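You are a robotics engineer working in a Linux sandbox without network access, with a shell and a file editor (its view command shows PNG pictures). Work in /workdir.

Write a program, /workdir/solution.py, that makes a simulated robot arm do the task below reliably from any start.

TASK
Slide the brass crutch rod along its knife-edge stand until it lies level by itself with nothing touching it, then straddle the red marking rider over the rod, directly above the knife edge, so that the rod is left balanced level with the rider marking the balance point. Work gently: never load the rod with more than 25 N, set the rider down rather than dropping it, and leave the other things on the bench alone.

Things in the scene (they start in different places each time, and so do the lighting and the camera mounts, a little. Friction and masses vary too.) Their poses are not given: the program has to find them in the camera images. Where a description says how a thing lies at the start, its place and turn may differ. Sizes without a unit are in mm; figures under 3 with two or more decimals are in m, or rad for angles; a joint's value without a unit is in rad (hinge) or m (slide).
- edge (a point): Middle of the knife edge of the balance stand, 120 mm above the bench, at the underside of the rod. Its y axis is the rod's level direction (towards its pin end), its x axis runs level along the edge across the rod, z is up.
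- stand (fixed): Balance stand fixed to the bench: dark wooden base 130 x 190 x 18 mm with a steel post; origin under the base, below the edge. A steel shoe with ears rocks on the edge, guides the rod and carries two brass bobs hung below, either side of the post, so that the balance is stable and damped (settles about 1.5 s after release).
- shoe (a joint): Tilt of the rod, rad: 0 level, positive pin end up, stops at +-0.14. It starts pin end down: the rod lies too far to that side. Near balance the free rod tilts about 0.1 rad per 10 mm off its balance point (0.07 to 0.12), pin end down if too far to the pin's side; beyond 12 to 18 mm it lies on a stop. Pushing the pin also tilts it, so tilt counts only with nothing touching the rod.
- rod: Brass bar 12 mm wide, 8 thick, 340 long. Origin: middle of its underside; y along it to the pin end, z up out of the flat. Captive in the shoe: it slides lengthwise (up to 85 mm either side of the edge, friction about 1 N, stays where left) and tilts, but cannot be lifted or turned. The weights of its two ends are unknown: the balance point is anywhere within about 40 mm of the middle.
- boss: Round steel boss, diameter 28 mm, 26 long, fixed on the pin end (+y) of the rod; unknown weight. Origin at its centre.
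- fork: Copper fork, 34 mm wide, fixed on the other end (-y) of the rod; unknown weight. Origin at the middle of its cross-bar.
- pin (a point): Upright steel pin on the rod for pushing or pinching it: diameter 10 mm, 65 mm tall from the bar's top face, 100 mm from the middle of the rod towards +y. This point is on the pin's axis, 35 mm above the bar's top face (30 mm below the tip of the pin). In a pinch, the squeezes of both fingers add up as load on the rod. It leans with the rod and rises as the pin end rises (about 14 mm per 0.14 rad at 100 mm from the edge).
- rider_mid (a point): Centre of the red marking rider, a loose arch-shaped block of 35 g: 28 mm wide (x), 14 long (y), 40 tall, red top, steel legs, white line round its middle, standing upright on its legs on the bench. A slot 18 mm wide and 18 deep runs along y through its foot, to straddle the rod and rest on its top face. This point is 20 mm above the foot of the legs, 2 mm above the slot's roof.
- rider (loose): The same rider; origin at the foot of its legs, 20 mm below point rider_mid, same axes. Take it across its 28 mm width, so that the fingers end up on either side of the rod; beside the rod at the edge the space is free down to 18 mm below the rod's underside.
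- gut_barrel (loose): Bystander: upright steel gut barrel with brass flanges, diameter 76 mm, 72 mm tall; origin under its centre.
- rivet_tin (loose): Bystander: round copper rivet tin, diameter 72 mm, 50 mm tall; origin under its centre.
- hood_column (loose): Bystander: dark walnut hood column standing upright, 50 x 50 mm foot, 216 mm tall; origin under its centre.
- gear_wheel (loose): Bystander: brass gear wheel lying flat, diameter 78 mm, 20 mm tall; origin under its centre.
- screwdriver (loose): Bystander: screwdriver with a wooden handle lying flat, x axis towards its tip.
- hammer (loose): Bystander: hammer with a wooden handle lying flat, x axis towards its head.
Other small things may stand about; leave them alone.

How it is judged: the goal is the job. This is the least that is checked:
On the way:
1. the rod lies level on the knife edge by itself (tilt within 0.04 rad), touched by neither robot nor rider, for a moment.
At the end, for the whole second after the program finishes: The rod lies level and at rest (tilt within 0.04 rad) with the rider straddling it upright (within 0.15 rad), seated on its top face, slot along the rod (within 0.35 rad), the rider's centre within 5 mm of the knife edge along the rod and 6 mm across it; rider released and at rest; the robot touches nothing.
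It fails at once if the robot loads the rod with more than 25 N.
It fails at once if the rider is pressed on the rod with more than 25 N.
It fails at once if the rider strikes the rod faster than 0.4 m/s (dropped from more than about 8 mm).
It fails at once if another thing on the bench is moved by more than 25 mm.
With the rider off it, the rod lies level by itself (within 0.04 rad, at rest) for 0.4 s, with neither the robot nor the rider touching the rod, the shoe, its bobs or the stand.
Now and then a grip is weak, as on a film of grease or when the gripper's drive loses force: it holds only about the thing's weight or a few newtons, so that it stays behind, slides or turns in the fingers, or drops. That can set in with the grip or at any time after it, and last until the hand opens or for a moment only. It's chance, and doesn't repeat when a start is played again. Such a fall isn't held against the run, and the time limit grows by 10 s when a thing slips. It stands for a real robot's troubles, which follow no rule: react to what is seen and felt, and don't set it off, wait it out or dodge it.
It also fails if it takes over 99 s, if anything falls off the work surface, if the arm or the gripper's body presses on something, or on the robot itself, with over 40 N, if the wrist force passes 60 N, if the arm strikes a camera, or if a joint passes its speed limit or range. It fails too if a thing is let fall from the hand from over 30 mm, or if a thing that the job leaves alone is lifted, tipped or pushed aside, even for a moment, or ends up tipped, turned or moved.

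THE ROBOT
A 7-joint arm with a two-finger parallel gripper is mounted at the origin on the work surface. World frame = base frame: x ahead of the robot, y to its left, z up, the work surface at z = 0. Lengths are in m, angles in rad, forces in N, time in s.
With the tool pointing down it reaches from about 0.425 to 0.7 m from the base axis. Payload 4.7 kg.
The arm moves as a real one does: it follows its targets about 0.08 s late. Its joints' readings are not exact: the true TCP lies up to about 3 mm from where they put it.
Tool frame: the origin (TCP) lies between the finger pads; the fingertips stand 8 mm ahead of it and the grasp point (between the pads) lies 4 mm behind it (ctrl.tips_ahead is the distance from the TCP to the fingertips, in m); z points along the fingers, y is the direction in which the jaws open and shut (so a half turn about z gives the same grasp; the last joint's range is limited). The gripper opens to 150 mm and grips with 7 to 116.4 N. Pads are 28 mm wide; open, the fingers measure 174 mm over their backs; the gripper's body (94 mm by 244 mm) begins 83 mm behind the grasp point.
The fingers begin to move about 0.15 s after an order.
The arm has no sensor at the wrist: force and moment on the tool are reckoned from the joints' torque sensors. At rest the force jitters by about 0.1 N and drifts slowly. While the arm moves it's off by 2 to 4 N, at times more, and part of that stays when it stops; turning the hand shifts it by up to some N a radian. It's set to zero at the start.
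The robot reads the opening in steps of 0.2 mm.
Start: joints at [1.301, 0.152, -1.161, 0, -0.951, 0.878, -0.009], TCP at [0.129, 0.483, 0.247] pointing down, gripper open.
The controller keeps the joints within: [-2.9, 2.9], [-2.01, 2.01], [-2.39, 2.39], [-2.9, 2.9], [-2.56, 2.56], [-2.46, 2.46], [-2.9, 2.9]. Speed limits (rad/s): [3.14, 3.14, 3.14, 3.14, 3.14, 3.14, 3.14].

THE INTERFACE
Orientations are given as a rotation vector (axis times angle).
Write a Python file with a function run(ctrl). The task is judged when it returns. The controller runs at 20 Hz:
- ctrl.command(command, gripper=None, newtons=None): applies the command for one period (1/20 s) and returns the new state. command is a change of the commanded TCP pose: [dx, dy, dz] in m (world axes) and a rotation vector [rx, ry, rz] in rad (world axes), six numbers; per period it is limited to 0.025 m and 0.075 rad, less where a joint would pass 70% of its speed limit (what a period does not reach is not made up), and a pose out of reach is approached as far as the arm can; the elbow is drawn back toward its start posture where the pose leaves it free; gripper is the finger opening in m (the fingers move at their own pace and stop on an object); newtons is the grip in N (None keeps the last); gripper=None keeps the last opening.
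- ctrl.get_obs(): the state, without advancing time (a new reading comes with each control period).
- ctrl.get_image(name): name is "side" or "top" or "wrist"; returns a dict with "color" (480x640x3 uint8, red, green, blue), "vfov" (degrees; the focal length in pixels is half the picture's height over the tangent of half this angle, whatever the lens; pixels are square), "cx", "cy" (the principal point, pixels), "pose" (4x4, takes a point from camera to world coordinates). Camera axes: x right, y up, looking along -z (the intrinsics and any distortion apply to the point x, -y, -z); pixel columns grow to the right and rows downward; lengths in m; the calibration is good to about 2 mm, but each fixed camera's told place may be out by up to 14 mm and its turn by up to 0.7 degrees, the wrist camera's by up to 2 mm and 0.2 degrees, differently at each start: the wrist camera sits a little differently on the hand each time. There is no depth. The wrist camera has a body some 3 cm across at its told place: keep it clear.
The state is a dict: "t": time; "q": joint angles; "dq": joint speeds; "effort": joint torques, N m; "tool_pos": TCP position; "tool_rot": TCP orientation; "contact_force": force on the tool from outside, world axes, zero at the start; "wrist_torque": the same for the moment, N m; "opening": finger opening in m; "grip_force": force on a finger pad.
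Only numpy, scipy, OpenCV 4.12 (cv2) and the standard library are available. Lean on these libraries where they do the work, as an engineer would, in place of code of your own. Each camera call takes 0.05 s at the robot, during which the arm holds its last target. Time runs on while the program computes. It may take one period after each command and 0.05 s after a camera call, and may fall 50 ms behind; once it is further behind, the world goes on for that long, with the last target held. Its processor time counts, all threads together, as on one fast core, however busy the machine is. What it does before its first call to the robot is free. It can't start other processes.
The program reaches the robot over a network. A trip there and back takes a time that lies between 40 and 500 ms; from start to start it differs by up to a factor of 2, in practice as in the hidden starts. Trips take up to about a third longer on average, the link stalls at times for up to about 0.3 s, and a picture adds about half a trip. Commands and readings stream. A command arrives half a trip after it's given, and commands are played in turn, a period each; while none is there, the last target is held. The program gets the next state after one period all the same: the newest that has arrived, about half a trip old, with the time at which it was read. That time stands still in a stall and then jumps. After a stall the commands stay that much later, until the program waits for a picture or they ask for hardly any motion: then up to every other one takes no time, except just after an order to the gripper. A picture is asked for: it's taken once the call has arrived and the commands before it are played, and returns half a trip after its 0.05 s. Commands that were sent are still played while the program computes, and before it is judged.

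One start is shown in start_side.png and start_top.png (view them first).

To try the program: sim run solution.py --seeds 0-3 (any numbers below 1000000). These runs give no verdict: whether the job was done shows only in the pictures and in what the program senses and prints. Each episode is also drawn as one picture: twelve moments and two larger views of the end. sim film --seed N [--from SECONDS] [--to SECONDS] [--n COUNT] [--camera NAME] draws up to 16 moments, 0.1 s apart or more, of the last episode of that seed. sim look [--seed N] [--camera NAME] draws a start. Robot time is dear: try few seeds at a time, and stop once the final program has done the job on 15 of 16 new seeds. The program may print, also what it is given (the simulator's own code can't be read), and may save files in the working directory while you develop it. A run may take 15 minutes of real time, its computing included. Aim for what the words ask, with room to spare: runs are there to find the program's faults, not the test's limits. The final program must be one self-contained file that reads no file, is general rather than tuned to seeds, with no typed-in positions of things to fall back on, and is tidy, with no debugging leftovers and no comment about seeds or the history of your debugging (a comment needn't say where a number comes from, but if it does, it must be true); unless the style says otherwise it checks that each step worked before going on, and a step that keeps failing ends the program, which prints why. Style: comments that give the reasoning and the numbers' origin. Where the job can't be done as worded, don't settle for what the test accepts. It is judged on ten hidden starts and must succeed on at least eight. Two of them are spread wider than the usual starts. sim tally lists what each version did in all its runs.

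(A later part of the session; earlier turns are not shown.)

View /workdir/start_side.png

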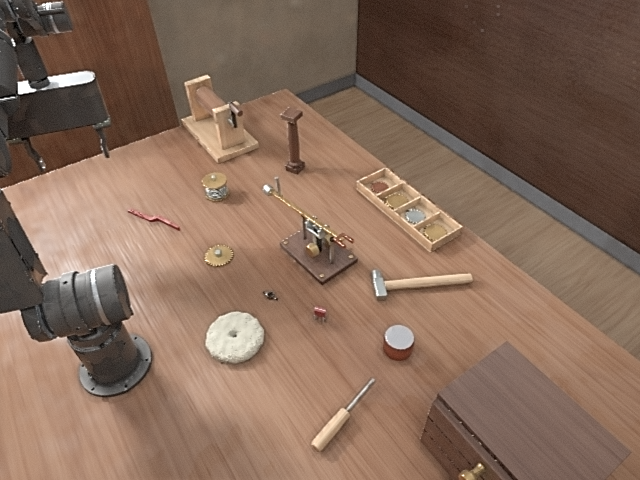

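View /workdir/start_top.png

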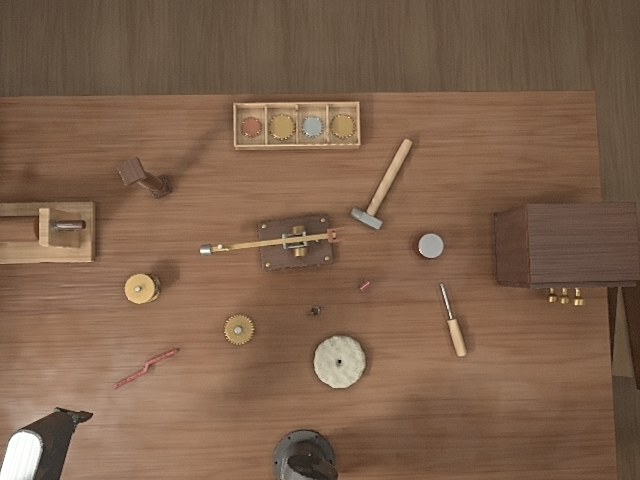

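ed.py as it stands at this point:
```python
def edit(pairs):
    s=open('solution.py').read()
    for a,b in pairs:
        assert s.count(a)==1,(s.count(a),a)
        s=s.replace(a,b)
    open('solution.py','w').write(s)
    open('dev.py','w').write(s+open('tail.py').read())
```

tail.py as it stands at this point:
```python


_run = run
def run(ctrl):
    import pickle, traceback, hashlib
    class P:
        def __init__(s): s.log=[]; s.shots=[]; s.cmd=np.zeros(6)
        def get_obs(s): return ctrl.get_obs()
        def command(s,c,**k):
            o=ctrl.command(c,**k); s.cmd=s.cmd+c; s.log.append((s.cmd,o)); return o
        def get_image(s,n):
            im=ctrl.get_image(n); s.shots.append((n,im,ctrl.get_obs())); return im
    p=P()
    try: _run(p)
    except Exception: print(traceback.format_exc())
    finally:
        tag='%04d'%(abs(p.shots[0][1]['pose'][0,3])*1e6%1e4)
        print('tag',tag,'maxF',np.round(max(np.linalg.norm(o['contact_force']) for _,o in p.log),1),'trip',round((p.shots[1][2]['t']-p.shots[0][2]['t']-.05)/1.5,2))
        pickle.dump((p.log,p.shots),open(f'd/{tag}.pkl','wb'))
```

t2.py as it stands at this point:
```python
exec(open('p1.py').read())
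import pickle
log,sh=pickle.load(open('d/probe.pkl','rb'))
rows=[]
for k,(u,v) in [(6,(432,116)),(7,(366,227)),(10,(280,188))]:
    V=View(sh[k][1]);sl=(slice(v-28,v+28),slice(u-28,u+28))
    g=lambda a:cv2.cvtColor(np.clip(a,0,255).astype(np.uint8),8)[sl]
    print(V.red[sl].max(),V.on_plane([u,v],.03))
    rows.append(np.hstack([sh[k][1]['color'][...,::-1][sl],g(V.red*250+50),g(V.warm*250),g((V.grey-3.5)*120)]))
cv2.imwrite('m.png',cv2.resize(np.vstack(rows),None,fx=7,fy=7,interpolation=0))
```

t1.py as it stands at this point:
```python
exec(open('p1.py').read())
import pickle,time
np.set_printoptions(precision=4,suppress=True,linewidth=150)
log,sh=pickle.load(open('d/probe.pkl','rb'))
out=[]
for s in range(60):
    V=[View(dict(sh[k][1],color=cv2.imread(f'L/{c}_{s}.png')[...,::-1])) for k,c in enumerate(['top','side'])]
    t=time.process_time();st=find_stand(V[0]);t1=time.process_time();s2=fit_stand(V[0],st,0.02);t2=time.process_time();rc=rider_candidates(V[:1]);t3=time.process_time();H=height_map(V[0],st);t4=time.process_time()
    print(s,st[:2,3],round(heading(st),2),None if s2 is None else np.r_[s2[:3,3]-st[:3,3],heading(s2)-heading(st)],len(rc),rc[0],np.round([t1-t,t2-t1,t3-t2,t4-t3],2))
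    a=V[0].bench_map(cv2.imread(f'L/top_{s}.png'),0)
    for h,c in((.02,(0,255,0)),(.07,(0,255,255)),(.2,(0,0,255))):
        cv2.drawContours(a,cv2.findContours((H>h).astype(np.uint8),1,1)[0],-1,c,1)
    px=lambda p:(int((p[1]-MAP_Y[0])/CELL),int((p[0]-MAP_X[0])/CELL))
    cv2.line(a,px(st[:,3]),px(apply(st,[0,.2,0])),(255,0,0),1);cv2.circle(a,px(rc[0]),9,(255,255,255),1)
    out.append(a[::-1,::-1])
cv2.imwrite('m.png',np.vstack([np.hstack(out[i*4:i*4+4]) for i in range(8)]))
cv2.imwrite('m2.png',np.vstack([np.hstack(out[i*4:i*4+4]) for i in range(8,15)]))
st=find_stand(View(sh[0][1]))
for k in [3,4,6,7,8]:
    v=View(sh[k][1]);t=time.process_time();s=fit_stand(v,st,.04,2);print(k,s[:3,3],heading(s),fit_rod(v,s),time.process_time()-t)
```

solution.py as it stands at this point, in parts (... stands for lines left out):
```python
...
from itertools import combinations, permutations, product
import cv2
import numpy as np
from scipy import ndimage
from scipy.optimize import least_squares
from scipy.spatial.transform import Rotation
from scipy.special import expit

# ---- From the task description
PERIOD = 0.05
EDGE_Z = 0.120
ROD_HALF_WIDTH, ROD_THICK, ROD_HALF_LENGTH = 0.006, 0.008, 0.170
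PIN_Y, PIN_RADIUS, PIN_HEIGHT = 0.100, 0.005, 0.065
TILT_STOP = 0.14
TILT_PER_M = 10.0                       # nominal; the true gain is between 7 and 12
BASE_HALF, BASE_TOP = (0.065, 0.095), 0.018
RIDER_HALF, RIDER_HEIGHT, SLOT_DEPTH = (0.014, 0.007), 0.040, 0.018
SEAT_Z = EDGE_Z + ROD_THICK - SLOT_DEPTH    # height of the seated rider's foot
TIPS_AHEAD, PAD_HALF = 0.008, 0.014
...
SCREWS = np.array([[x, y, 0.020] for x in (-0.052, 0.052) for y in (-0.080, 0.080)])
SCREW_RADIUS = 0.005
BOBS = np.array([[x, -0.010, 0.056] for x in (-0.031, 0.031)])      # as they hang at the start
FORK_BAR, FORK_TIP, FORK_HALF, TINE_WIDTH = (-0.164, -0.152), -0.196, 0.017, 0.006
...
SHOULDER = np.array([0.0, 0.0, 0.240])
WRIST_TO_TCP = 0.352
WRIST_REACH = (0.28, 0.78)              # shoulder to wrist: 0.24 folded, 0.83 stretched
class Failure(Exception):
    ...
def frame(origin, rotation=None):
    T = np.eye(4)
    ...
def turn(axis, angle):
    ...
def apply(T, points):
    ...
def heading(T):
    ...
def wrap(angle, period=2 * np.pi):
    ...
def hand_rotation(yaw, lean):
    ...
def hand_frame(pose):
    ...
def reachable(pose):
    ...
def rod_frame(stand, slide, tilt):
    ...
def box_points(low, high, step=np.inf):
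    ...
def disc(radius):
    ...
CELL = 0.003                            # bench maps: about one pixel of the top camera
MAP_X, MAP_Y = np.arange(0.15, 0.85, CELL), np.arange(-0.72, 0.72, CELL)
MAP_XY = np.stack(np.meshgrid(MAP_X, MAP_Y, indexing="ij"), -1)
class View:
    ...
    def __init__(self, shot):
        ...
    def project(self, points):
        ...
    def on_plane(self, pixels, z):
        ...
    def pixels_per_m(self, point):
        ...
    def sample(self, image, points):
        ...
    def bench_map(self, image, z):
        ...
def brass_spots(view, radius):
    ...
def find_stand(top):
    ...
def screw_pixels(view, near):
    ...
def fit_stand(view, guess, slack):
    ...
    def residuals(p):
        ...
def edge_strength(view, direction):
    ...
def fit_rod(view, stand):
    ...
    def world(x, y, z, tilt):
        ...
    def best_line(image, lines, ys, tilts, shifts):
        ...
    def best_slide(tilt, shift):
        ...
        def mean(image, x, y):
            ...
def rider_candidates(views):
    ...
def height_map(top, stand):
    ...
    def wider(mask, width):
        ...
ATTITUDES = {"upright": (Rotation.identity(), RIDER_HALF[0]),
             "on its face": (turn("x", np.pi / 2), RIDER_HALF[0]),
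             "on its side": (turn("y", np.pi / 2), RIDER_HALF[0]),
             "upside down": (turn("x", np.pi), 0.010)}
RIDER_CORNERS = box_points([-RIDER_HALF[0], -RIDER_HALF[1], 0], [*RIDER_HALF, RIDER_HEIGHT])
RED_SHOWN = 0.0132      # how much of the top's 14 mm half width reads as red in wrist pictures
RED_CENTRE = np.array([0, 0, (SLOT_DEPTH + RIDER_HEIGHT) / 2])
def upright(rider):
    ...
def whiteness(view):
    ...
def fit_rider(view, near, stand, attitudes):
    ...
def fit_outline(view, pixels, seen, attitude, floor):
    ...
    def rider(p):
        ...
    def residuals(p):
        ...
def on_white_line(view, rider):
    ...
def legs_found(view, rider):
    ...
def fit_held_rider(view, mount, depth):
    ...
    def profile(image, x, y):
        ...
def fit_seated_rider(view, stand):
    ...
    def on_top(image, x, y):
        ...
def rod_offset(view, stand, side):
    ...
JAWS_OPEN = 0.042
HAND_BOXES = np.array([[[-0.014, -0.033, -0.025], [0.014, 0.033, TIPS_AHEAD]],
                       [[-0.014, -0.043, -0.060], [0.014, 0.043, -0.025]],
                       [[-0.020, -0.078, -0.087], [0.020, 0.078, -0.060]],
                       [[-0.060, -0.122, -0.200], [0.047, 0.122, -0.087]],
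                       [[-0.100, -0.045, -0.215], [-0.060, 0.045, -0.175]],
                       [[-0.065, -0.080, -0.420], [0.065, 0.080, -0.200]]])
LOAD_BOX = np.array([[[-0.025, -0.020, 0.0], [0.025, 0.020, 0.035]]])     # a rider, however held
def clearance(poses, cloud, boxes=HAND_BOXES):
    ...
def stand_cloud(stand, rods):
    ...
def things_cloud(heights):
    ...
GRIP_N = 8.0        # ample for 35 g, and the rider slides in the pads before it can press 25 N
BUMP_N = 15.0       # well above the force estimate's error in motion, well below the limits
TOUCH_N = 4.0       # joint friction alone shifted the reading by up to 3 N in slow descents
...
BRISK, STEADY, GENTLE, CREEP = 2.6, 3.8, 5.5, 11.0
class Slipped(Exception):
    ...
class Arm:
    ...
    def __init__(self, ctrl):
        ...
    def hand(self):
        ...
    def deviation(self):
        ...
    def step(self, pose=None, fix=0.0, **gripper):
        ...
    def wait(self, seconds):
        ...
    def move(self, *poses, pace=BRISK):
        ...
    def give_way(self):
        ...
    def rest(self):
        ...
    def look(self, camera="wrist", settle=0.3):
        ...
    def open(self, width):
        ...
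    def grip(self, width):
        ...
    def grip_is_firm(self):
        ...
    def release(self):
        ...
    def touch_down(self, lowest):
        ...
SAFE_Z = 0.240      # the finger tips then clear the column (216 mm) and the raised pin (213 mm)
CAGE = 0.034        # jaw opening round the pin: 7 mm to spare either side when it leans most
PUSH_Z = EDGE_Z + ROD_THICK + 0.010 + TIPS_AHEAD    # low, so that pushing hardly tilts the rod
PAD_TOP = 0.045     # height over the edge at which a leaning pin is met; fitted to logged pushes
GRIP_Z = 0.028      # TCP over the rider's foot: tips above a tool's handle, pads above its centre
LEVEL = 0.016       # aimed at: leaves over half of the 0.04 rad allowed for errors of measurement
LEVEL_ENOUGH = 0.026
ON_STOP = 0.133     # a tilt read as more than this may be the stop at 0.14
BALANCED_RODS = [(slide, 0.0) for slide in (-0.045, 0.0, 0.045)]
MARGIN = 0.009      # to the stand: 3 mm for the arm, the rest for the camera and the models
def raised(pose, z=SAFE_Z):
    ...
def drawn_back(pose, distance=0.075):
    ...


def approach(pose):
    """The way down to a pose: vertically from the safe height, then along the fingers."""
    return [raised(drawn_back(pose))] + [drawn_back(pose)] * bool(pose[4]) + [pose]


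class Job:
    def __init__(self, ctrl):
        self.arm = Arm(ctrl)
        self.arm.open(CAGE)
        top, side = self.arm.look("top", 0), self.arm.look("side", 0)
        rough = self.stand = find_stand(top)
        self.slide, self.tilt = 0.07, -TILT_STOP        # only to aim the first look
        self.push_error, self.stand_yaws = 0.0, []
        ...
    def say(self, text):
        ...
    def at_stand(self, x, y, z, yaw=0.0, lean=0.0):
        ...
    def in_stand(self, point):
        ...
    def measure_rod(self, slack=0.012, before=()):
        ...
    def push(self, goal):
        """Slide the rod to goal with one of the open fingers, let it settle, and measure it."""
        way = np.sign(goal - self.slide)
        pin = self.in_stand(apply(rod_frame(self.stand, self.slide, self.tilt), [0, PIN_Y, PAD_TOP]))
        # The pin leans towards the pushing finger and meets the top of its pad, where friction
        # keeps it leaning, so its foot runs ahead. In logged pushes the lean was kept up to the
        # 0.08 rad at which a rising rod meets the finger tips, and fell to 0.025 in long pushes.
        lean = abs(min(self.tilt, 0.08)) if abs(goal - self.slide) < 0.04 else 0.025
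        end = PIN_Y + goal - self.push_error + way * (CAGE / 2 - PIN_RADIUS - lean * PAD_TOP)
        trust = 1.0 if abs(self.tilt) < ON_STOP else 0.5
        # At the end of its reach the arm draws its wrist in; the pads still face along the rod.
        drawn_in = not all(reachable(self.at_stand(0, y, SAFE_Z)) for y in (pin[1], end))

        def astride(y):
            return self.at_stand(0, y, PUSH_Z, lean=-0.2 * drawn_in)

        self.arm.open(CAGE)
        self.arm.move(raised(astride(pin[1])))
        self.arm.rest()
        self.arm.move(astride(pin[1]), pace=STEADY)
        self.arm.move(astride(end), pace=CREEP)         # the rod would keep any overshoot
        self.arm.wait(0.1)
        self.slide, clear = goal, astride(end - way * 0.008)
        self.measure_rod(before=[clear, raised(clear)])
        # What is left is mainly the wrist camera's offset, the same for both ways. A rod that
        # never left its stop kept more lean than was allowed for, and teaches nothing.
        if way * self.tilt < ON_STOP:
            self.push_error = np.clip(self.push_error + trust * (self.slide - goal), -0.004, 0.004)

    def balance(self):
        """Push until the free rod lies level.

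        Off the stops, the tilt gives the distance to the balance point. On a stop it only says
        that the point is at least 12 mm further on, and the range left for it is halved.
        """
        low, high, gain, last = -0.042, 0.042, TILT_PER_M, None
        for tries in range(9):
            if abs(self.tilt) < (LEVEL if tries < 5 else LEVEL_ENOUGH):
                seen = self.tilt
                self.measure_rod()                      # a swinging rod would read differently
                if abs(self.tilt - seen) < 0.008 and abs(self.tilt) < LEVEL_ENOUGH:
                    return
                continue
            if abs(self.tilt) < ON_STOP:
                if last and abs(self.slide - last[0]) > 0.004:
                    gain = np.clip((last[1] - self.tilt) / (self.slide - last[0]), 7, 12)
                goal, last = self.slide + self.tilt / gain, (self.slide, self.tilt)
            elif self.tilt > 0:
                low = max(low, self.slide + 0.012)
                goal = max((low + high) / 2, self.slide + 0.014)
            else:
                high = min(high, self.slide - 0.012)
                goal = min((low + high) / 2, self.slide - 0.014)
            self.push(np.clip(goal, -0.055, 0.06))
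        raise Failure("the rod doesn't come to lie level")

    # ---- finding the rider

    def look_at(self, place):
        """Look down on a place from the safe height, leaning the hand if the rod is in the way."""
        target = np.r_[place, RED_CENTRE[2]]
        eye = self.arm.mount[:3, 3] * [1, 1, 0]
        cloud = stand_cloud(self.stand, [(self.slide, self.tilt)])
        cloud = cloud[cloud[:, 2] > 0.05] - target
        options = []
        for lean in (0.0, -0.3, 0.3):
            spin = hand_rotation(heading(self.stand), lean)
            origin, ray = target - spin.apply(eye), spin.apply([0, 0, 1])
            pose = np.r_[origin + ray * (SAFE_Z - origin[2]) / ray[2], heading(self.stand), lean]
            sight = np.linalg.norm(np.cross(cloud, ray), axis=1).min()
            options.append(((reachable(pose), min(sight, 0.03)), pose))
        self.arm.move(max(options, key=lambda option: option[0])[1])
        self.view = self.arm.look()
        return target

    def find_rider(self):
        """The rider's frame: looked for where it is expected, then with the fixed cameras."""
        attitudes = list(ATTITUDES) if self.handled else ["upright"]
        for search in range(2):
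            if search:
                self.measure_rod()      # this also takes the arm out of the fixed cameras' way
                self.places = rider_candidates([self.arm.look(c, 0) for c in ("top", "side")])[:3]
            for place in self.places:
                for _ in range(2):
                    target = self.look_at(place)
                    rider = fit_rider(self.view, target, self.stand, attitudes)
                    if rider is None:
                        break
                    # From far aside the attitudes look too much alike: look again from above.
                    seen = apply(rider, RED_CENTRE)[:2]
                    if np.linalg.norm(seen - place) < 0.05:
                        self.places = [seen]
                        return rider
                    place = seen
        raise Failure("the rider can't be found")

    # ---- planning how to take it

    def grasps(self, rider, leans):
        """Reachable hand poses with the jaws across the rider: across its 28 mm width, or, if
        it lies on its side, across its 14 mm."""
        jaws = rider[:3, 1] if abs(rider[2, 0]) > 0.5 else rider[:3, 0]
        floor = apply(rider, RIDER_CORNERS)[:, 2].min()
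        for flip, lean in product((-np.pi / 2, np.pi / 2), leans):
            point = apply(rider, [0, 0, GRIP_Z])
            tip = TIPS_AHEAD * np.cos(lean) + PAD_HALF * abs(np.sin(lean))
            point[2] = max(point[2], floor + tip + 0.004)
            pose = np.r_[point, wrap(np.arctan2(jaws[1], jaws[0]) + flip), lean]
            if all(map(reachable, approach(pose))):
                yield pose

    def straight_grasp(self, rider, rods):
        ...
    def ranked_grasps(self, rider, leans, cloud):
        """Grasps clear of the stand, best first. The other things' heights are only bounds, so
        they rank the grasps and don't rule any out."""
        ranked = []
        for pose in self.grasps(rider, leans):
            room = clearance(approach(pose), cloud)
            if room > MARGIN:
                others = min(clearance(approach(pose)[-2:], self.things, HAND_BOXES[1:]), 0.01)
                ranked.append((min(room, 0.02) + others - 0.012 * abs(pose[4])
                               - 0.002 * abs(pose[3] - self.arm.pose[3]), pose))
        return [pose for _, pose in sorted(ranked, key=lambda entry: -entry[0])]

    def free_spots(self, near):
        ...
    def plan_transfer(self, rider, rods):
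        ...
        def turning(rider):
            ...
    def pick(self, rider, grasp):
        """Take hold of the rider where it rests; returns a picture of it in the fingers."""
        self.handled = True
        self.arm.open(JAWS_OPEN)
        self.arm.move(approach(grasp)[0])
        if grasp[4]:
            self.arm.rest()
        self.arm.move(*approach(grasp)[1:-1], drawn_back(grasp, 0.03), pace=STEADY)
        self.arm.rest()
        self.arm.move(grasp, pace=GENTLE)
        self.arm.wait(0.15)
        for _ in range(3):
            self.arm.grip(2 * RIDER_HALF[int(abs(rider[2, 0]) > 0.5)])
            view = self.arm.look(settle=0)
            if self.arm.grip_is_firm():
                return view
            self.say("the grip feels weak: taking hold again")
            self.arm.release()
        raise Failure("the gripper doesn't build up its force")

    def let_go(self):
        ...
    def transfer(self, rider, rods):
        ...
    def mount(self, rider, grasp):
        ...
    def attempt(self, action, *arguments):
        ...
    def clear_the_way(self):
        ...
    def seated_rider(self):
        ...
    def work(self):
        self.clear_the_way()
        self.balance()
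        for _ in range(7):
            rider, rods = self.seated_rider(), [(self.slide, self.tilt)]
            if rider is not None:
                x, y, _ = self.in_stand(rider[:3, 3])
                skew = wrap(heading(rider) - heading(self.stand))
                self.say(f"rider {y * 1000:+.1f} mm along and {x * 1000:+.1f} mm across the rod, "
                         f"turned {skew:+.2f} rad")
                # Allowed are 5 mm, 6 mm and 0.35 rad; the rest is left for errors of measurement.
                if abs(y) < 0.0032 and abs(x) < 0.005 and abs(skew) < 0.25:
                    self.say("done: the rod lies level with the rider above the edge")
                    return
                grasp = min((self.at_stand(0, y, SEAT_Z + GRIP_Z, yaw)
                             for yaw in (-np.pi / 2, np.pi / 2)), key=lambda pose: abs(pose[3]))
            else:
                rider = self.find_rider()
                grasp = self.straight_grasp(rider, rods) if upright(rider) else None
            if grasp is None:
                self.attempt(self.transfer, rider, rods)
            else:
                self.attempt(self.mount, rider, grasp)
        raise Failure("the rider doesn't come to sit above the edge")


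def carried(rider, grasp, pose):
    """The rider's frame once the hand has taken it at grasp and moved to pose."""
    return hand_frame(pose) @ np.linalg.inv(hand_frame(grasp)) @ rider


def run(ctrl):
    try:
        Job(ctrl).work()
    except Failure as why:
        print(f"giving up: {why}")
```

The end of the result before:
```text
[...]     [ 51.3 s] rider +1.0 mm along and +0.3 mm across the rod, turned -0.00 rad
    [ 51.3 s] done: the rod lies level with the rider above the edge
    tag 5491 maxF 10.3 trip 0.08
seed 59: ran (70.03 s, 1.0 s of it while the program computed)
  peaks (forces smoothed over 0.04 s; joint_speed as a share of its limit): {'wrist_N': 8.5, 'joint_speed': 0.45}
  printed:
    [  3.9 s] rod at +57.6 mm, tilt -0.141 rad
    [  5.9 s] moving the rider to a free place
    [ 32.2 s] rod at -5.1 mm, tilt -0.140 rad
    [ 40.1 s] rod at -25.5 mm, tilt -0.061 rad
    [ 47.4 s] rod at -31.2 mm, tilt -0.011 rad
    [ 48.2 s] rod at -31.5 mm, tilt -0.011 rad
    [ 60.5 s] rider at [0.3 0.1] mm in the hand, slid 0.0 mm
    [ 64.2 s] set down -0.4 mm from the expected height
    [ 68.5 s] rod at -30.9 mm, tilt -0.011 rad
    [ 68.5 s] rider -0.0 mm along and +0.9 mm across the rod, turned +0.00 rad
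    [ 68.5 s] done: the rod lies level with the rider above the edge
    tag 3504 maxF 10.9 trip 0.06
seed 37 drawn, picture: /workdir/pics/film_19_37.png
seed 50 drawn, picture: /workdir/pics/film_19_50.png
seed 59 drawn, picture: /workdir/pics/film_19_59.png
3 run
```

```bash
cd /workdir; cat > tail.py <<'E'


_run = run
def run(ctrl):
    import pickle, traceback
    class P:
        def __init__(s): s.log=[]; s.shots=[]; s.cmd=np.zeros(6)
        def get_obs(s): return ctrl.get_obs()
        def command(s,c,**k):
            o=ctrl.command(c,**k); s.cmd=s.cmd+c; s.log.append((s.cmd,o)); return o
        def get_image(s,n):
            im=ctrl.get_image(n); s.shots.append((n,im,ctrl.get_obs())); return im
    p=P()
    try: _run(p)
    except Exception: print(traceback.format_exc())
    finally:
        tag='%04d'%(abs(p.shots[0][1]['pose'][0,3])*1e6%1e4)
        print('tag',tag,'min grip',min([o['grip_force'] for _,o in p.log if abs(o['opening']-.028)<.0003 and o['grip_force']>0] or [0]))
        pickle.dump((p.log,p.shots),open(f'd/{tag}.pkl','wb'))
E
python3 - <<'E'
from ed import edit
edit([
('''        # What is left is mainly the wrist camera's offset, the same for both ways. A rod that
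        # never left its stop kept more lean than was allowed for, and teaches nothing.
        if way * self.tilt < ON_STOP:
''','''        # What is left is mainly the wrist camera's offset, the same for both ways. A rod that came
        # from a stop and still leans that way kept an unknown lean, and teaches nothing.
        if trust == 1 or way * self.tilt < 0.05:
'''),
("(LEVEL if tries < 5 else","(LEVEL if tries < 4 else"),
('''    def look_at(self, place):
        """Look down on a place from the safe height, leaning the hand if the rod is in the way."""''',
'''    def look_at(self, place, leans):
        """Look down on a place from the safe height, with the first of several leans at which
        the rod isn't in the way."""'''),
("for lean in (0.0, -0.3, 0.3):","for lean in leans:"),
("target = self.look_at(place)","# The second search looks from another angle, in case glare hid the red.\n                    target = self.look_at(place, (-0.2, 0.2, 0.0) if search else (0.0, -0.3, 0.3))"),
('''                if abs(y) < 0.0032 and abs(x) < 0.005 and abs(skew) < 0.25:
''','''                # Setting it anew takes some 18 s; without that time, less room has to do.
                near = 0.0032 if self.arm.state["t"] < TIME_LIMIT - 20 else 0.0045
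                if abs(y) < near and abs(x) < 0.005 and abs(skew) < 0.25:
'''),
("PERIOD = 0.05\n","PERIOD, TIME_LIMIT = 0.05, 99.0\n"),
])
E
cat > t12.py <<'E'
exec(open('solution.py').read())
import pickle,time,collections
np.set_printoptions(precision=2,suppress=True,linewidth=150)
log,sh=pickle.load(open('d/probe.pkl','rb'));C=collections.Counter()
for s in range(60):
    top=View(dict(sh[0][1],color=cv2.imread(f'L/top_{s}.png')[...,::-1]))
    J=Job.__new__(Job);J.arm=type('A',(),{})();J.stand=find_stand(top);J.arm.pose=np.array([.5,0,.24,heading(J.stand),0]);J.slide,J.tilt=.06,-.14
    J.heights=height_map(top,J.stand);pl=rider_candidates([top])[0];J.heights[np.linalg.norm(MAP_XY-pl,axis=2)<.03]=0;J.things=things_cloud(J.heights)
    out=[]
    for yaw in np.arange(6)*np.pi/6:
        r=frame([*pl,0],turn('z',yaw));t=time.process_time()
        if J.straight_grasp(r,BALANCED_RODS) is not None:k='ok'
        else:
            try:
                g,w,d=J.plan_transfer(r,BALANCED_RODS);k='move';out.append(f"lean{g[4]:.1f}/d{np.linalg.norm(d[:2]-pl):.2f}/oth{clearance([g],J.things[J.things[:,2]>.03],HAND_BOXES[1:])*1e3:.0f}/{len(w)}/{time.process_time()-t:.1f}s")
            except Failure:k='FAIL';out.append(f'FAIL{time.process_time()-t:.1f}s')
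        C[k]+=1
    if out:print(s,J.in_stand([*pl,0])[:2],*out)
print(C)
E
python3 t12.py
```

View /workdir/pics/film_19_59.png

```text
0 [ 0.01 -0.14] lean0.8/d0.17/oth7/2/0.1s lean0.5/d0.16/oth48/2/0.1s FAIL0.0s FAIL0.0s lean0.8/d0.17/oth28/2/0.1s lean-0.8/d0.16/oth38/2/0.1s
1 [-0.39 -0.37] lean-0.5/d0.13/oth25/2/0.1s lean0.5/d0.13/oth8/2/0.2s
2 [-0.05 -0.2 ] lean0.5/d0.09/oth48/2/0.1s lean0.8/d0.12/oth24/2/0.1s FAIL0.0s lean-0.3/d0.09/oth50/2/0.0s lean0.0/d0.09/oth40/2/0.1s lean0.0/d0.09/oth40/2/0.1s
4 [-0.02 -0.27] lean0.0/d0.09/oth50/2/0.1s lean0.3/d0.09/oth40/2/0.0s lean0.0/d0.09/oth50/2/0.0s lean-0.3/d0.09/oth50/2/0.1s lean0.0/d0.09/oth50/2/0.1s lean0.0/d0.09/oth50/2/0.2s
6 [-0.11 -0.22] lean0.0/d0.03/oth25/2/0.1s lean-1.0/d0.03/oth47/2/0.1s lean-0.5/d0.03/oth32/2/0.1s lean0.3/d0.03/oth10/2/0.2s
16 [-0.08 -0.15] lean0.8/d0.08/oth34/2/0.1s FAIL0.0s lean-0.5/d0.08/oth50/2/0.0s lean-0.3/d0.08/oth50/2/0.0s lean-0.3/d0.08/oth50/2/0.1s lean0.3/d0.08/oth40/2/0.1s
18 [-0.02 -0.22] lean0.3/d0.09/oth50/2/0.1s lean0.5/d0.09/oth50/2/0.1s FAIL0.0s lean-0.5/d0.09/oth50/2/0.1s lean-0.3/d0.09/oth50/2/0.1s lean0.0/d0.09/oth50/2/0.1s
19 [ 0.12 -0.21] lean0.0/d0.02/oth50/2/0.1s lean0.8/d0.06/oth14/2/0.1s lean-0.3/d0.02/oth43/2/0.1s
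23 [-0.13 -0.17] lean0.8/d0.05/oth0/2/0.1s lean-0.5/d0.04/oth35/2/0.1s lean0.0/d0.04/oth45/2/0.1s lean-0.3/d0.04/oth44/2/0.1s
25 [ 0.03 -0.37] lean0.0/d0.04/oth16/2/0.1s lean0.0/d0.04/oth29/2/0.1s
27 [ 0.   -0.34] lean0.0/d0.01/oth50/2/0.0s lean0.0/d0.01/oth50/2/0.1s lean0.0/d0.01/oth50/2/0.1s
28 [ 0.13 -0.28] lean0.0/d0.01/oth50/2/0.1s lean0.0/d0.01/oth50/2/0.2s
31 [-0.1  -0.13] lean0.8/d0.08/oth-13/4/0.1s FAIL0.0s lean-0.5/d0.06/oth50/2/0.1s lean-0.3/d0.05/oth47/2/0.1s lean-0.5/d0.06/oth23/2/0.2s
33 [-0.06 -0.28] lean0.0/d0.06/oth50/2/0.1s lean0.0/d0.06/oth40/2/0.1s lean0.0/d0.06/oth50/2/0.1s lean-0.3/d0.06/oth50/2/0.0s lean0.0/d0.06/oth46/2/0.1s
34 [-0.16 -0.22] lean0.0/d0.02/oth39/2/0.1s
36 [-0.06 -0.26] lean0.0/d0.07/oth40/2/0.1s lean0.3/d0.07/oth40/2/0.1s lean0.0/d0.07/oth50/2/0.1s lean-0.3/d0.07/oth44/2/0.1s lean0.0/d0.07/oth40/2/0.1s lean0.0/d0.07/oth48/2/0.2s
38 [-0.12 -0.11] lean0.8/d0.07/oth44/2/0.1s FAIL0.0s lean-0.5/d0.07/oth24/2/0.1s lean0.0/d0.07/oth39/2/0.1s lean-0.5/d0.07/oth20/2/0.1s
39 [ 0.02 -0.23] lean0.0/d0.10/oth42/2/0.1s lean0.0/d0.10/oth50/2/0.1s lean0.3/d0.10/oth50/2/0.0s FAIL0.0s lean-0.5/d0.10/oth23/4/0.1s lean0.0/d0.10/oth50/2/0.1s
40 [-0.1  -0.21] lean0.5/d0.07/oth26/2/0.1s FAIL0.0s lean-0.3/d0.07/oth43/2/0.0s lean0.0/d0.07/oth37/2/0.0s lean0.0/d0.07/oth21/2/0.1s lean0.0/d0.07/oth28/2/0.1s
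41 [-0.12 -0.1 ] lean0.8/d0.05/oth45/2/0.1s FAIL0.0s FAIL0.0s lean0.3/d0.06/oth41/2/0.1s
45 [-0.12 -0.17] lean0.3/d0.03/oth36/2/0.1s FAIL0.0s lean-0.5/d0.03/oth50/2/0.0s lean0.0/d0.03/oth42/2/0.1s
47 [-0.11 -0.28] lean0.0/d0.05/oth38/2/0.1s lean0.0/d0.05/oth50/2/0.1s lean0.0/d0.05/oth50/2/0.0s
49 [-0.08 -0.31] lean0.0/d0.03/oth45/2/0.0s lean0.0/d0.03/oth50/2/0.1s lean0.0/d0.03/oth40/2/0.1s
51 [-0.08 -0.24] lean0.0/d0.06/oth50/2/0.1s lean0.5/d0.06/oth31/2/0.1s lean-0.5/d0.06/oth50/2/0.0s lean0.0/d0.06/oth50/2/0.1s lean0.0/d0.06/oth50/2/0.1s lean0.0/d0.06/oth50/2/0.1s
53 [-0.14 -0.16] lean-0.3/d0.04/oth50/2/0.1s lean0.5/d0.04/oth50/2/0.1s lean-0.5/d0.04/oth50/2/0.0s lean0.0/d0.04/oth50/2/0.1s
55 [ 0.01 -0.27] lean0.0/d0.08/oth50/2/0.1s lean0.0/d0.08/oth50/2/0.1s lean0.3/d0.08/oth49/2/0.0s lean0.0/d0.08/oth49/2/0.1s lean-0.3/d0.08/oth42/2/0.1s lean0.0/d0.08/oth48/2/0.2s
56 [-0.1 -0.2] lean0.0/d0.05/oth5/2/0.1s FAIL0.0s lean-0.8/d0.05/oth41/2/0.1s lean-0.3/d0.05/oth14/2/0.1s lean0.0/d0.05/oth5/2/0.1s
59 [ 0.02 -0.15] lean0.5/d0.17/oth24/2/0.1s lean0.5/d0.17/oth19/2/0.1s FAIL0.0s FAIL0.0s lean-1.0/d0.17/oth6/2/0.1s lean-0.8/d0.14/oth19/2/0.1s
Counter({'ok': 235, 'move': 110, 'FAIL': 15})
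```

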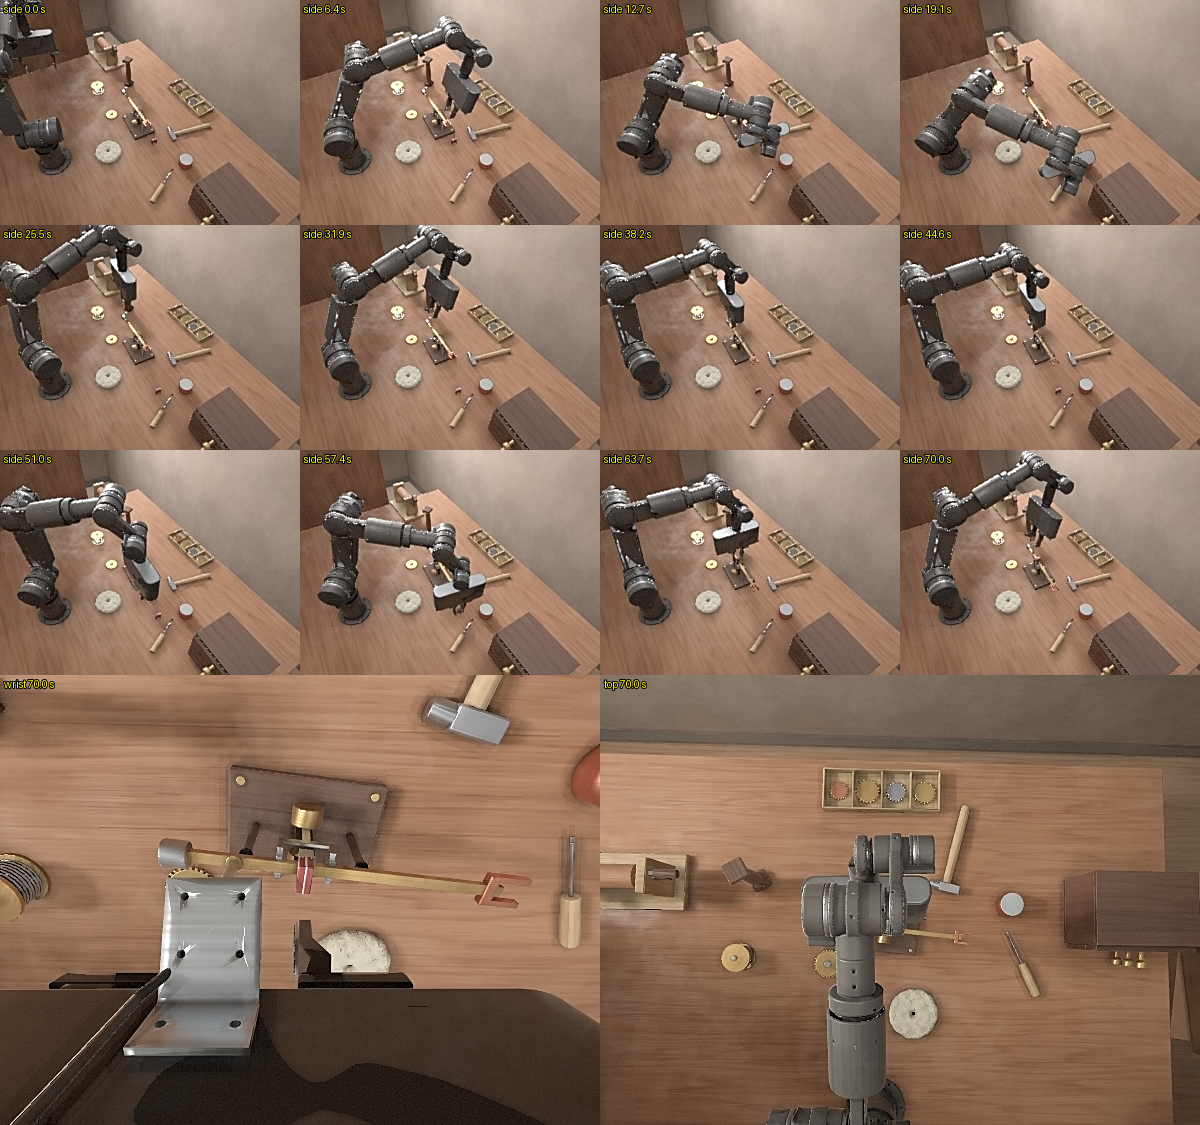

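```bash
cd /workdir; python3 - <<'E'
from ed import edit
edit([
('''    def grasps(self, rider, leans):
        """Reachable hand poses with the jaws across the rider: across its 28 mm width, or, if
        it lies on its side, across its 14 mm."""
        jaws = rider[:3, 1] if abs(rider[2, 0]) > 0.5 else rider[:3, 0]
        floor = apply(rider, RIDER_CORNERS)[:, 2].min()
        for flip, lean in product((-np.pi / 2, np.pi / 2), leans):
''','''    def grasps(self, rider, leans, axes=(0,)):
        """Reachable hand poses with the jaws closing along those of the rider's axes that are
        level: 0 is across its 28 mm width, 1 across its 14 mm length."""
        level = [rider[:3, axis] for axis in axes if abs(rider[2, axis]) < 0.5]
        floor = apply(rider, RIDER_CORNERS)[:, 2].min()
        for jaws, flip, lean in product(level, (-np.pi / 2, np.pi / 2), leans):
'''),
('''        """Grasps clear of the stand, best first. The other things' heights are only bounds, so
        they rank the grasps and don't rule any out."""
        ranked = []
        for pose in self.grasps(rider, leans):
''','''        """Grasps for shifting the rider on the bench that are clear of the stand, best first:
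        roomy, little leaning, across its width. The other things' heights are only bounds, so
        they rank the grasps and don't rule any out."""
        ranked = []
        for pose in self.grasps(rider, leans, axes=(0, 1)):
'''),
('''                ranked.append((min(room, 0.02) + others - 0.012 * abs(pose[4])
                               - 0.002 * abs(pose[3] - self.arm.pose[3]), pose))
''','''                ranked.append((min(room, 0.02) + others + 0.2 * gripped_width(rider, pose)
                               - 0.012 * abs(pose[4]) - 0.002 * abs(pose[3] - self.arm.pose[3]), pose))
'''),
("self.arm.grip(2 * RIDER_HALF[int(abs(rider[2, 0]) > 0.5)])","self.arm.grip(gripped_width(rider, grasp))"),
('''def carried(rider, grasp, pose):
    """The rider's frame once the hand has taken it at grasp and moved to pose."""
    return hand_frame(pose) @ np.linalg.inv(hand_frame(grasp)) @ rider


''',''),
('''class Job:
''','''def carried(rider, grasp, pose):
    """The rider's frame once the hand has taken it at grasp and moved to pose."""
    return hand_frame(pose) @ np.linalg.inv(hand_frame(grasp)) @ rider


def gripped_width(rider, grasp):
    """The rider's 28 or 14 mm, whichever lies between the jaws."""
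    return 2 * RIDER_HALF[abs(hand_frame(grasp)[:3, 1] @ rider[:3, :2]).argmax()]


class Job:
'''),
])
E
python3 t12.py; sim run dev.py --seeds 16,31,41
```

```text
0 [ 0.01 -0.14] lean0.8/d0.17/oth7/2/0.1s lean0.5/d0.16/oth48/2/0.1s lean-0.8/d0.16/oth38/2/0.1s lean0.8/d0.16/oth7/2/0.1s lean0.8/d0.17/oth28/2/0.2s lean-0.8/d0.16/oth38/2/0.1s
1 [-0.39 -0.37] lean0.0/d0.13/oth11/4/0.2s lean0.0/d0.13/oth22/2/0.2s
2 [-0.05 -0.2 ] lean-0.3/d0.09/oth50/2/0.1s lean0.0/d0.09/oth40/2/0.2s lean0.0/d0.09/oth40/2/0.1s lean-0.3/d0.09/oth50/2/0.1s lean0.0/d0.09/oth40/2/0.1s lean0.0/d0.09/oth40/2/0.1s
4 [-0.02 -0.27] lean0.0/d0.09/oth50/2/0.1s lean0.3/d0.09/oth40/2/0.1s lean0.0/d0.09/oth50/2/0.2s lean-0.3/d0.09/oth50/2/0.1s lean0.0/d0.09/oth50/2/0.1s lean0.0/d0.09/oth50/2/0.2s
6 [-0.11 -0.22] lean0.0/d0.03/oth25/2/0.1s lean0.0/d0.03/oth7/2/0.2s lean-0.5/d0.03/oth32/2/0.2s lean0.3/d0.03/oth10/2/0.2s
16 [-0.08 -0.15] lean-0.3/d0.08/oth50/2/0.1s lean-0.3/d0.08/oth50/2/0.1s lean0.3/d0.08/oth40/2/0.1s lean-0.3/d0.08/oth50/2/0.1s lean-0.3/d0.08/oth50/2/0.1s lean0.3/d0.08/oth40/2/0.1s
18 [-0.02 -0.22] lean0.3/d0.09/oth50/2/0.2s lean0.5/d0.09/oth50/2/0.2s lean0.0/d0.09/oth50/2/0.2s lean-0.5/d0.09/oth50/2/0.2s lean-0.3/d0.09/oth50/2/0.2s lean0.0/d0.09/oth50/2/0.2s
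19 [ 0.12 -0.21] lean0.0/d0.02/oth50/2/0.1s lean0.0/d0.02/oth50/2/0.1s lean0.0/d0.06/oth50/2/0.1s
23 [-0.13 -0.17] lean0.0/d0.05/oth50/2/0.1s lean0.0/d0.04/oth45/2/0.2s lean0.0/d0.04/oth45/2/0.2s lean0.0/d0.05/oth50/2/0.2s
25 [ 0.03 -0.37] lean0.0/d0.04/oth16/2/0.2s lean0.0/d0.04/oth29/2/0.2s
27 [ 0.   -0.34] lean0.0/d0.01/oth50/2/0.2s lean0.0/d0.01/oth50/2/0.1s lean0.0/d0.01/oth50/2/0.2s
28 [ 0.13 -0.28] lean0.0/d0.01/oth50/2/0.1s lean0.0/d0.01/oth50/2/0.2s
31 [-0.1  -0.13] lean0.0/d0.08/oth50/2/0.2s lean-0.3/d0.06/oth47/2/0.2s lean-0.5/d0.06/oth23/2/0.2s lean-0.3/d0.05/oth47/2/0.2s lean-0.5/d0.06/oth23/2/0.2s
33 [-0.06 -0.28] lean0.0/d0.06/oth50/2/0.1s lean0.0/d0.06/oth40/2/0.2s lean0.0/d0.06/oth50/2/0.2s lean-0.3/d0.06/oth50/2/0.1s lean0.0/d0.06/oth46/2/0.2s
34 [-0.16 -0.22] lean0.0/d0.02/oth39/2/0.2s
36 [-0.06 -0.26] lean0.0/d0.07/oth40/2/0.2s lean0.0/d0.07/oth40/2/0.2s lean0.0/d0.07/oth48/2/0.2s lean-0.3/d0.07/oth44/2/0.2s lean0.0/d0.07/oth40/2/0.2s lean0.0/d0.07/oth48/2/0.2s
38 [-0.12 -0.11] lean0.0/d0.09/oth50/2/0.1s lean0.0/d0.07/oth39/2/0.2s lean-0.5/d0.07/oth24/2/0.1s lean0.0/d0.07/oth39/2/0.2s lean-0.5/d0.07/oth20/2/0.1s
39 [ 0.02 -0.23] lean0.0/d0.10/oth42/2/0.1s lean0.0/d0.10/oth50/2/0.1s lean0.3/d0.10/oth50/2/0.1s lean0.0/d0.10/oth42/2/0.1s lean0.0/d0.10/oth50/2/0.1s lean0.0/d0.10/oth50/2/0.1s
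40 [-0.1  -0.21] lean0.0/d0.07/oth37/2/0.1s lean0.0/d0.07/oth21/2/0.1s lean-0.3/d0.07/oth43/2/0.1s lean0.0/d0.07/oth37/2/0.1s lean0.0/d0.07/oth21/2/0.1s lean0.0/d0.07/oth28/2/0.1s
41 [-0.12 -0.1 ] lean-0.3/d0.06/oth50/2/0.1s lean0.0/d0.06/oth50/2/0.2s lean0.3/d0.06/oth41/2/0.1s lean0.3/d0.06/oth41/2/0.1s
45 [-0.12 -0.17] lean0.0/d0.05/oth50/2/0.2s lean0.0/d0.05/oth47/2/0.2s lean0.0/d0.06/oth42/2/0.2s lean0.0/d0.03/oth42/2/0.2s
47 [-0.11 -0.28] lean0.0/d0.05/oth38/2/0.2s lean0.0/d0.05/oth50/2/0.2s lean0.0/d0.05/oth50/2/0.2s
49 [-0.08 -0.31] lean0.0/d0.03/oth45/2/0.2s lean0.0/d0.03/oth50/2/0.2s lean0.0/d0.03/oth40/2/0.1s
51 [-0.08 -0.24] lean0.0/d0.06/oth50/2/0.1s lean0.0/d0.06/oth50/2/0.1s lean0.0/d0.06/oth50/2/0.1s lean0.0/d0.06/oth50/2/0.1s lean0.0/d0.06/oth50/2/0.1s lean0.0/d0.06/oth50/2/0.1s
53 [-0.14 -0.16] lean0.0/d0.06/oth50/2/0.1s lean0.0/d0.06/oth50/2/0.2s lean0.0/d0.04/oth50/2/0.1s lean0.0/d0.04/oth50/2/0.1s
55 [ 0.01 -0.27] lean0.0/d0.08/oth50/2/0.1s lean0.0/d0.08/oth50/2/0.1s lean0.0/d0.08/oth48/2/0.2s lean0.0/d0.08/oth50/2/0.1s lean0.0/d0.08/oth50/2/0.2s lean0.0/d0.08/oth48/2/0.2s
56 [-0.1 -0.2] lean-0.3/d0.07/oth14/2/0.2s lean0.0/d0.05/oth5/2/0.2s lean0.0/d0.07/oth5/2/0.2s lean-0.3/d0.05/oth14/2/0.1s lean0.0/d0.05/oth5/2/0.2s
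59 [ 0.02 -0.15] lean0.5/d0.17/oth24/2/0.1s lean0.5/d0.17/oth19/2/0.1s lean-0.8/d0.18/oth19/2/0.2s lean0.5/d0.14/oth24/2/0.1s lean0.5/d0.14/oth19/2/0.1s lean-0.8/d0.14/oth19/2/0.1s
Counter({'ok': 235, 'move': 125})
seed 16: ran (61.03 s, 0.92 s of it while the program computed)
  peaks (forces smoothed over 0.04 s; joint_speed as a share of its limit): {'wrist_N': 7.69, 'joint_speed': 0.59}
  printed:
    [  3.4 s] rod at +69.9 mm, tilt -0.144 rad
    [  5.4 s] moving the rider to a free place
    [ 30.4 s] rod at -0.6 mm, tilt +0.076 rad
    [ 38.7 s] rod at +7.2 mm, tilt -0.015 rad
    [ 39.7 s] rod at +6.9 mm, tilt -0.014 rad
    [ 50.9 s] rider at [ 1.  -0.4] mm in the hand, slid 0.0 mm
    [ 54.8 s] set down -0.5 mm from the expected height
    [ 59.5 s] rod at +7.2 mm, tilt -0.015 rad
    [ 59.5 s] rider +1.8 mm along and -0.4 mm across the rod, turned +0.00 rad
    [ 59.5 s] done: the rod lies level with the rider above the edge
    tag 5621 min grip 4.425639286637306
seed 31: ran (51.76 s, 0.94 s of it while the program computed)
  peaks (forces smoothed over 0.04 s; joint_speed as a share of its limit): {'wrist_N': 9.34, 'joint_speed': 0.53}
  printed:
    [  3.9 s] rod at +70.5 mm, tilt -0.134 rad
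    [  6.0 s] moving the rider to a free place
    [ 28.6 s] rod at -6.6 mm, tilt -0.014 rad
    [ 29.5 s] rod at -7.8 mm, tilt -0.004 rad
    [ 30.4 s] rod at -6.9 mm, tilt -0.014 rad
    [ 31.4 s] rod at -7.5 mm, tilt -0.009 rad
    [ 41.6 s] rider at [ 0.9 -2.4] mm in the hand, slid 0.0 mm
    [ 45.5 s] set down -0.5 mm from the expected height
    [ 50.3 s] rod at -6.3 mm, tilt -0.016 rad
    [ 50.3 s] rider +0.4 mm along and +0.3 mm across the rod, turned -0.04 rad
    [ 50.3 s] done: the rod lies level with the rider above the edge
    tag 5934 min grip 7.990546077489853
seed 41: ran (63.08 s, 0.91 s of it while the program computed)
  peaks (forces smoothed over 0.04 s; joint_speed as a share of its limit): {'wrist_N': 8.88, 'joint_speed': 0.53}
  printed:
    [  3.9 s] rod at +74.4 mm, tilt -0.129 rad
    [  6.4 s] moving the rider to a free place
    [ 13.6 s] the grip feels weak: taking hold again
    [ 32.5 s] rod at +58.2 mm, tilt -0.136 rad
    [ 41.2 s] rod at -2.1 mm, tilt +0.010 rad
    [ 42.1 s] rod at -1.8 mm, tilt +0.009 rad
    [ 53.1 s] rider at [-0.3 -0.6] mm in the hand, slid 0.0 mm
    [ 57.0 s] set down -0.4 mm from the expected height
    [ 61.6 s] rod at -2.1 mm, tilt +0.007 rad
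    [ 61.6 s] rider +1.4 mm along and +1.2 mm across the rod, turned +0.00 rad
    [ 61.6 s] done: the rod lies level with the rider above the edge
    tag 5440 min grip 1.1675734614254907
seed 16 drawn, picture: /workdir/pics/film_22_16.png
seed 31 drawn, picture: /workdir/pics/film_22_31.png
seed 41 drawn, picture: /workdir/pics/film_22_41.png
3 run
```

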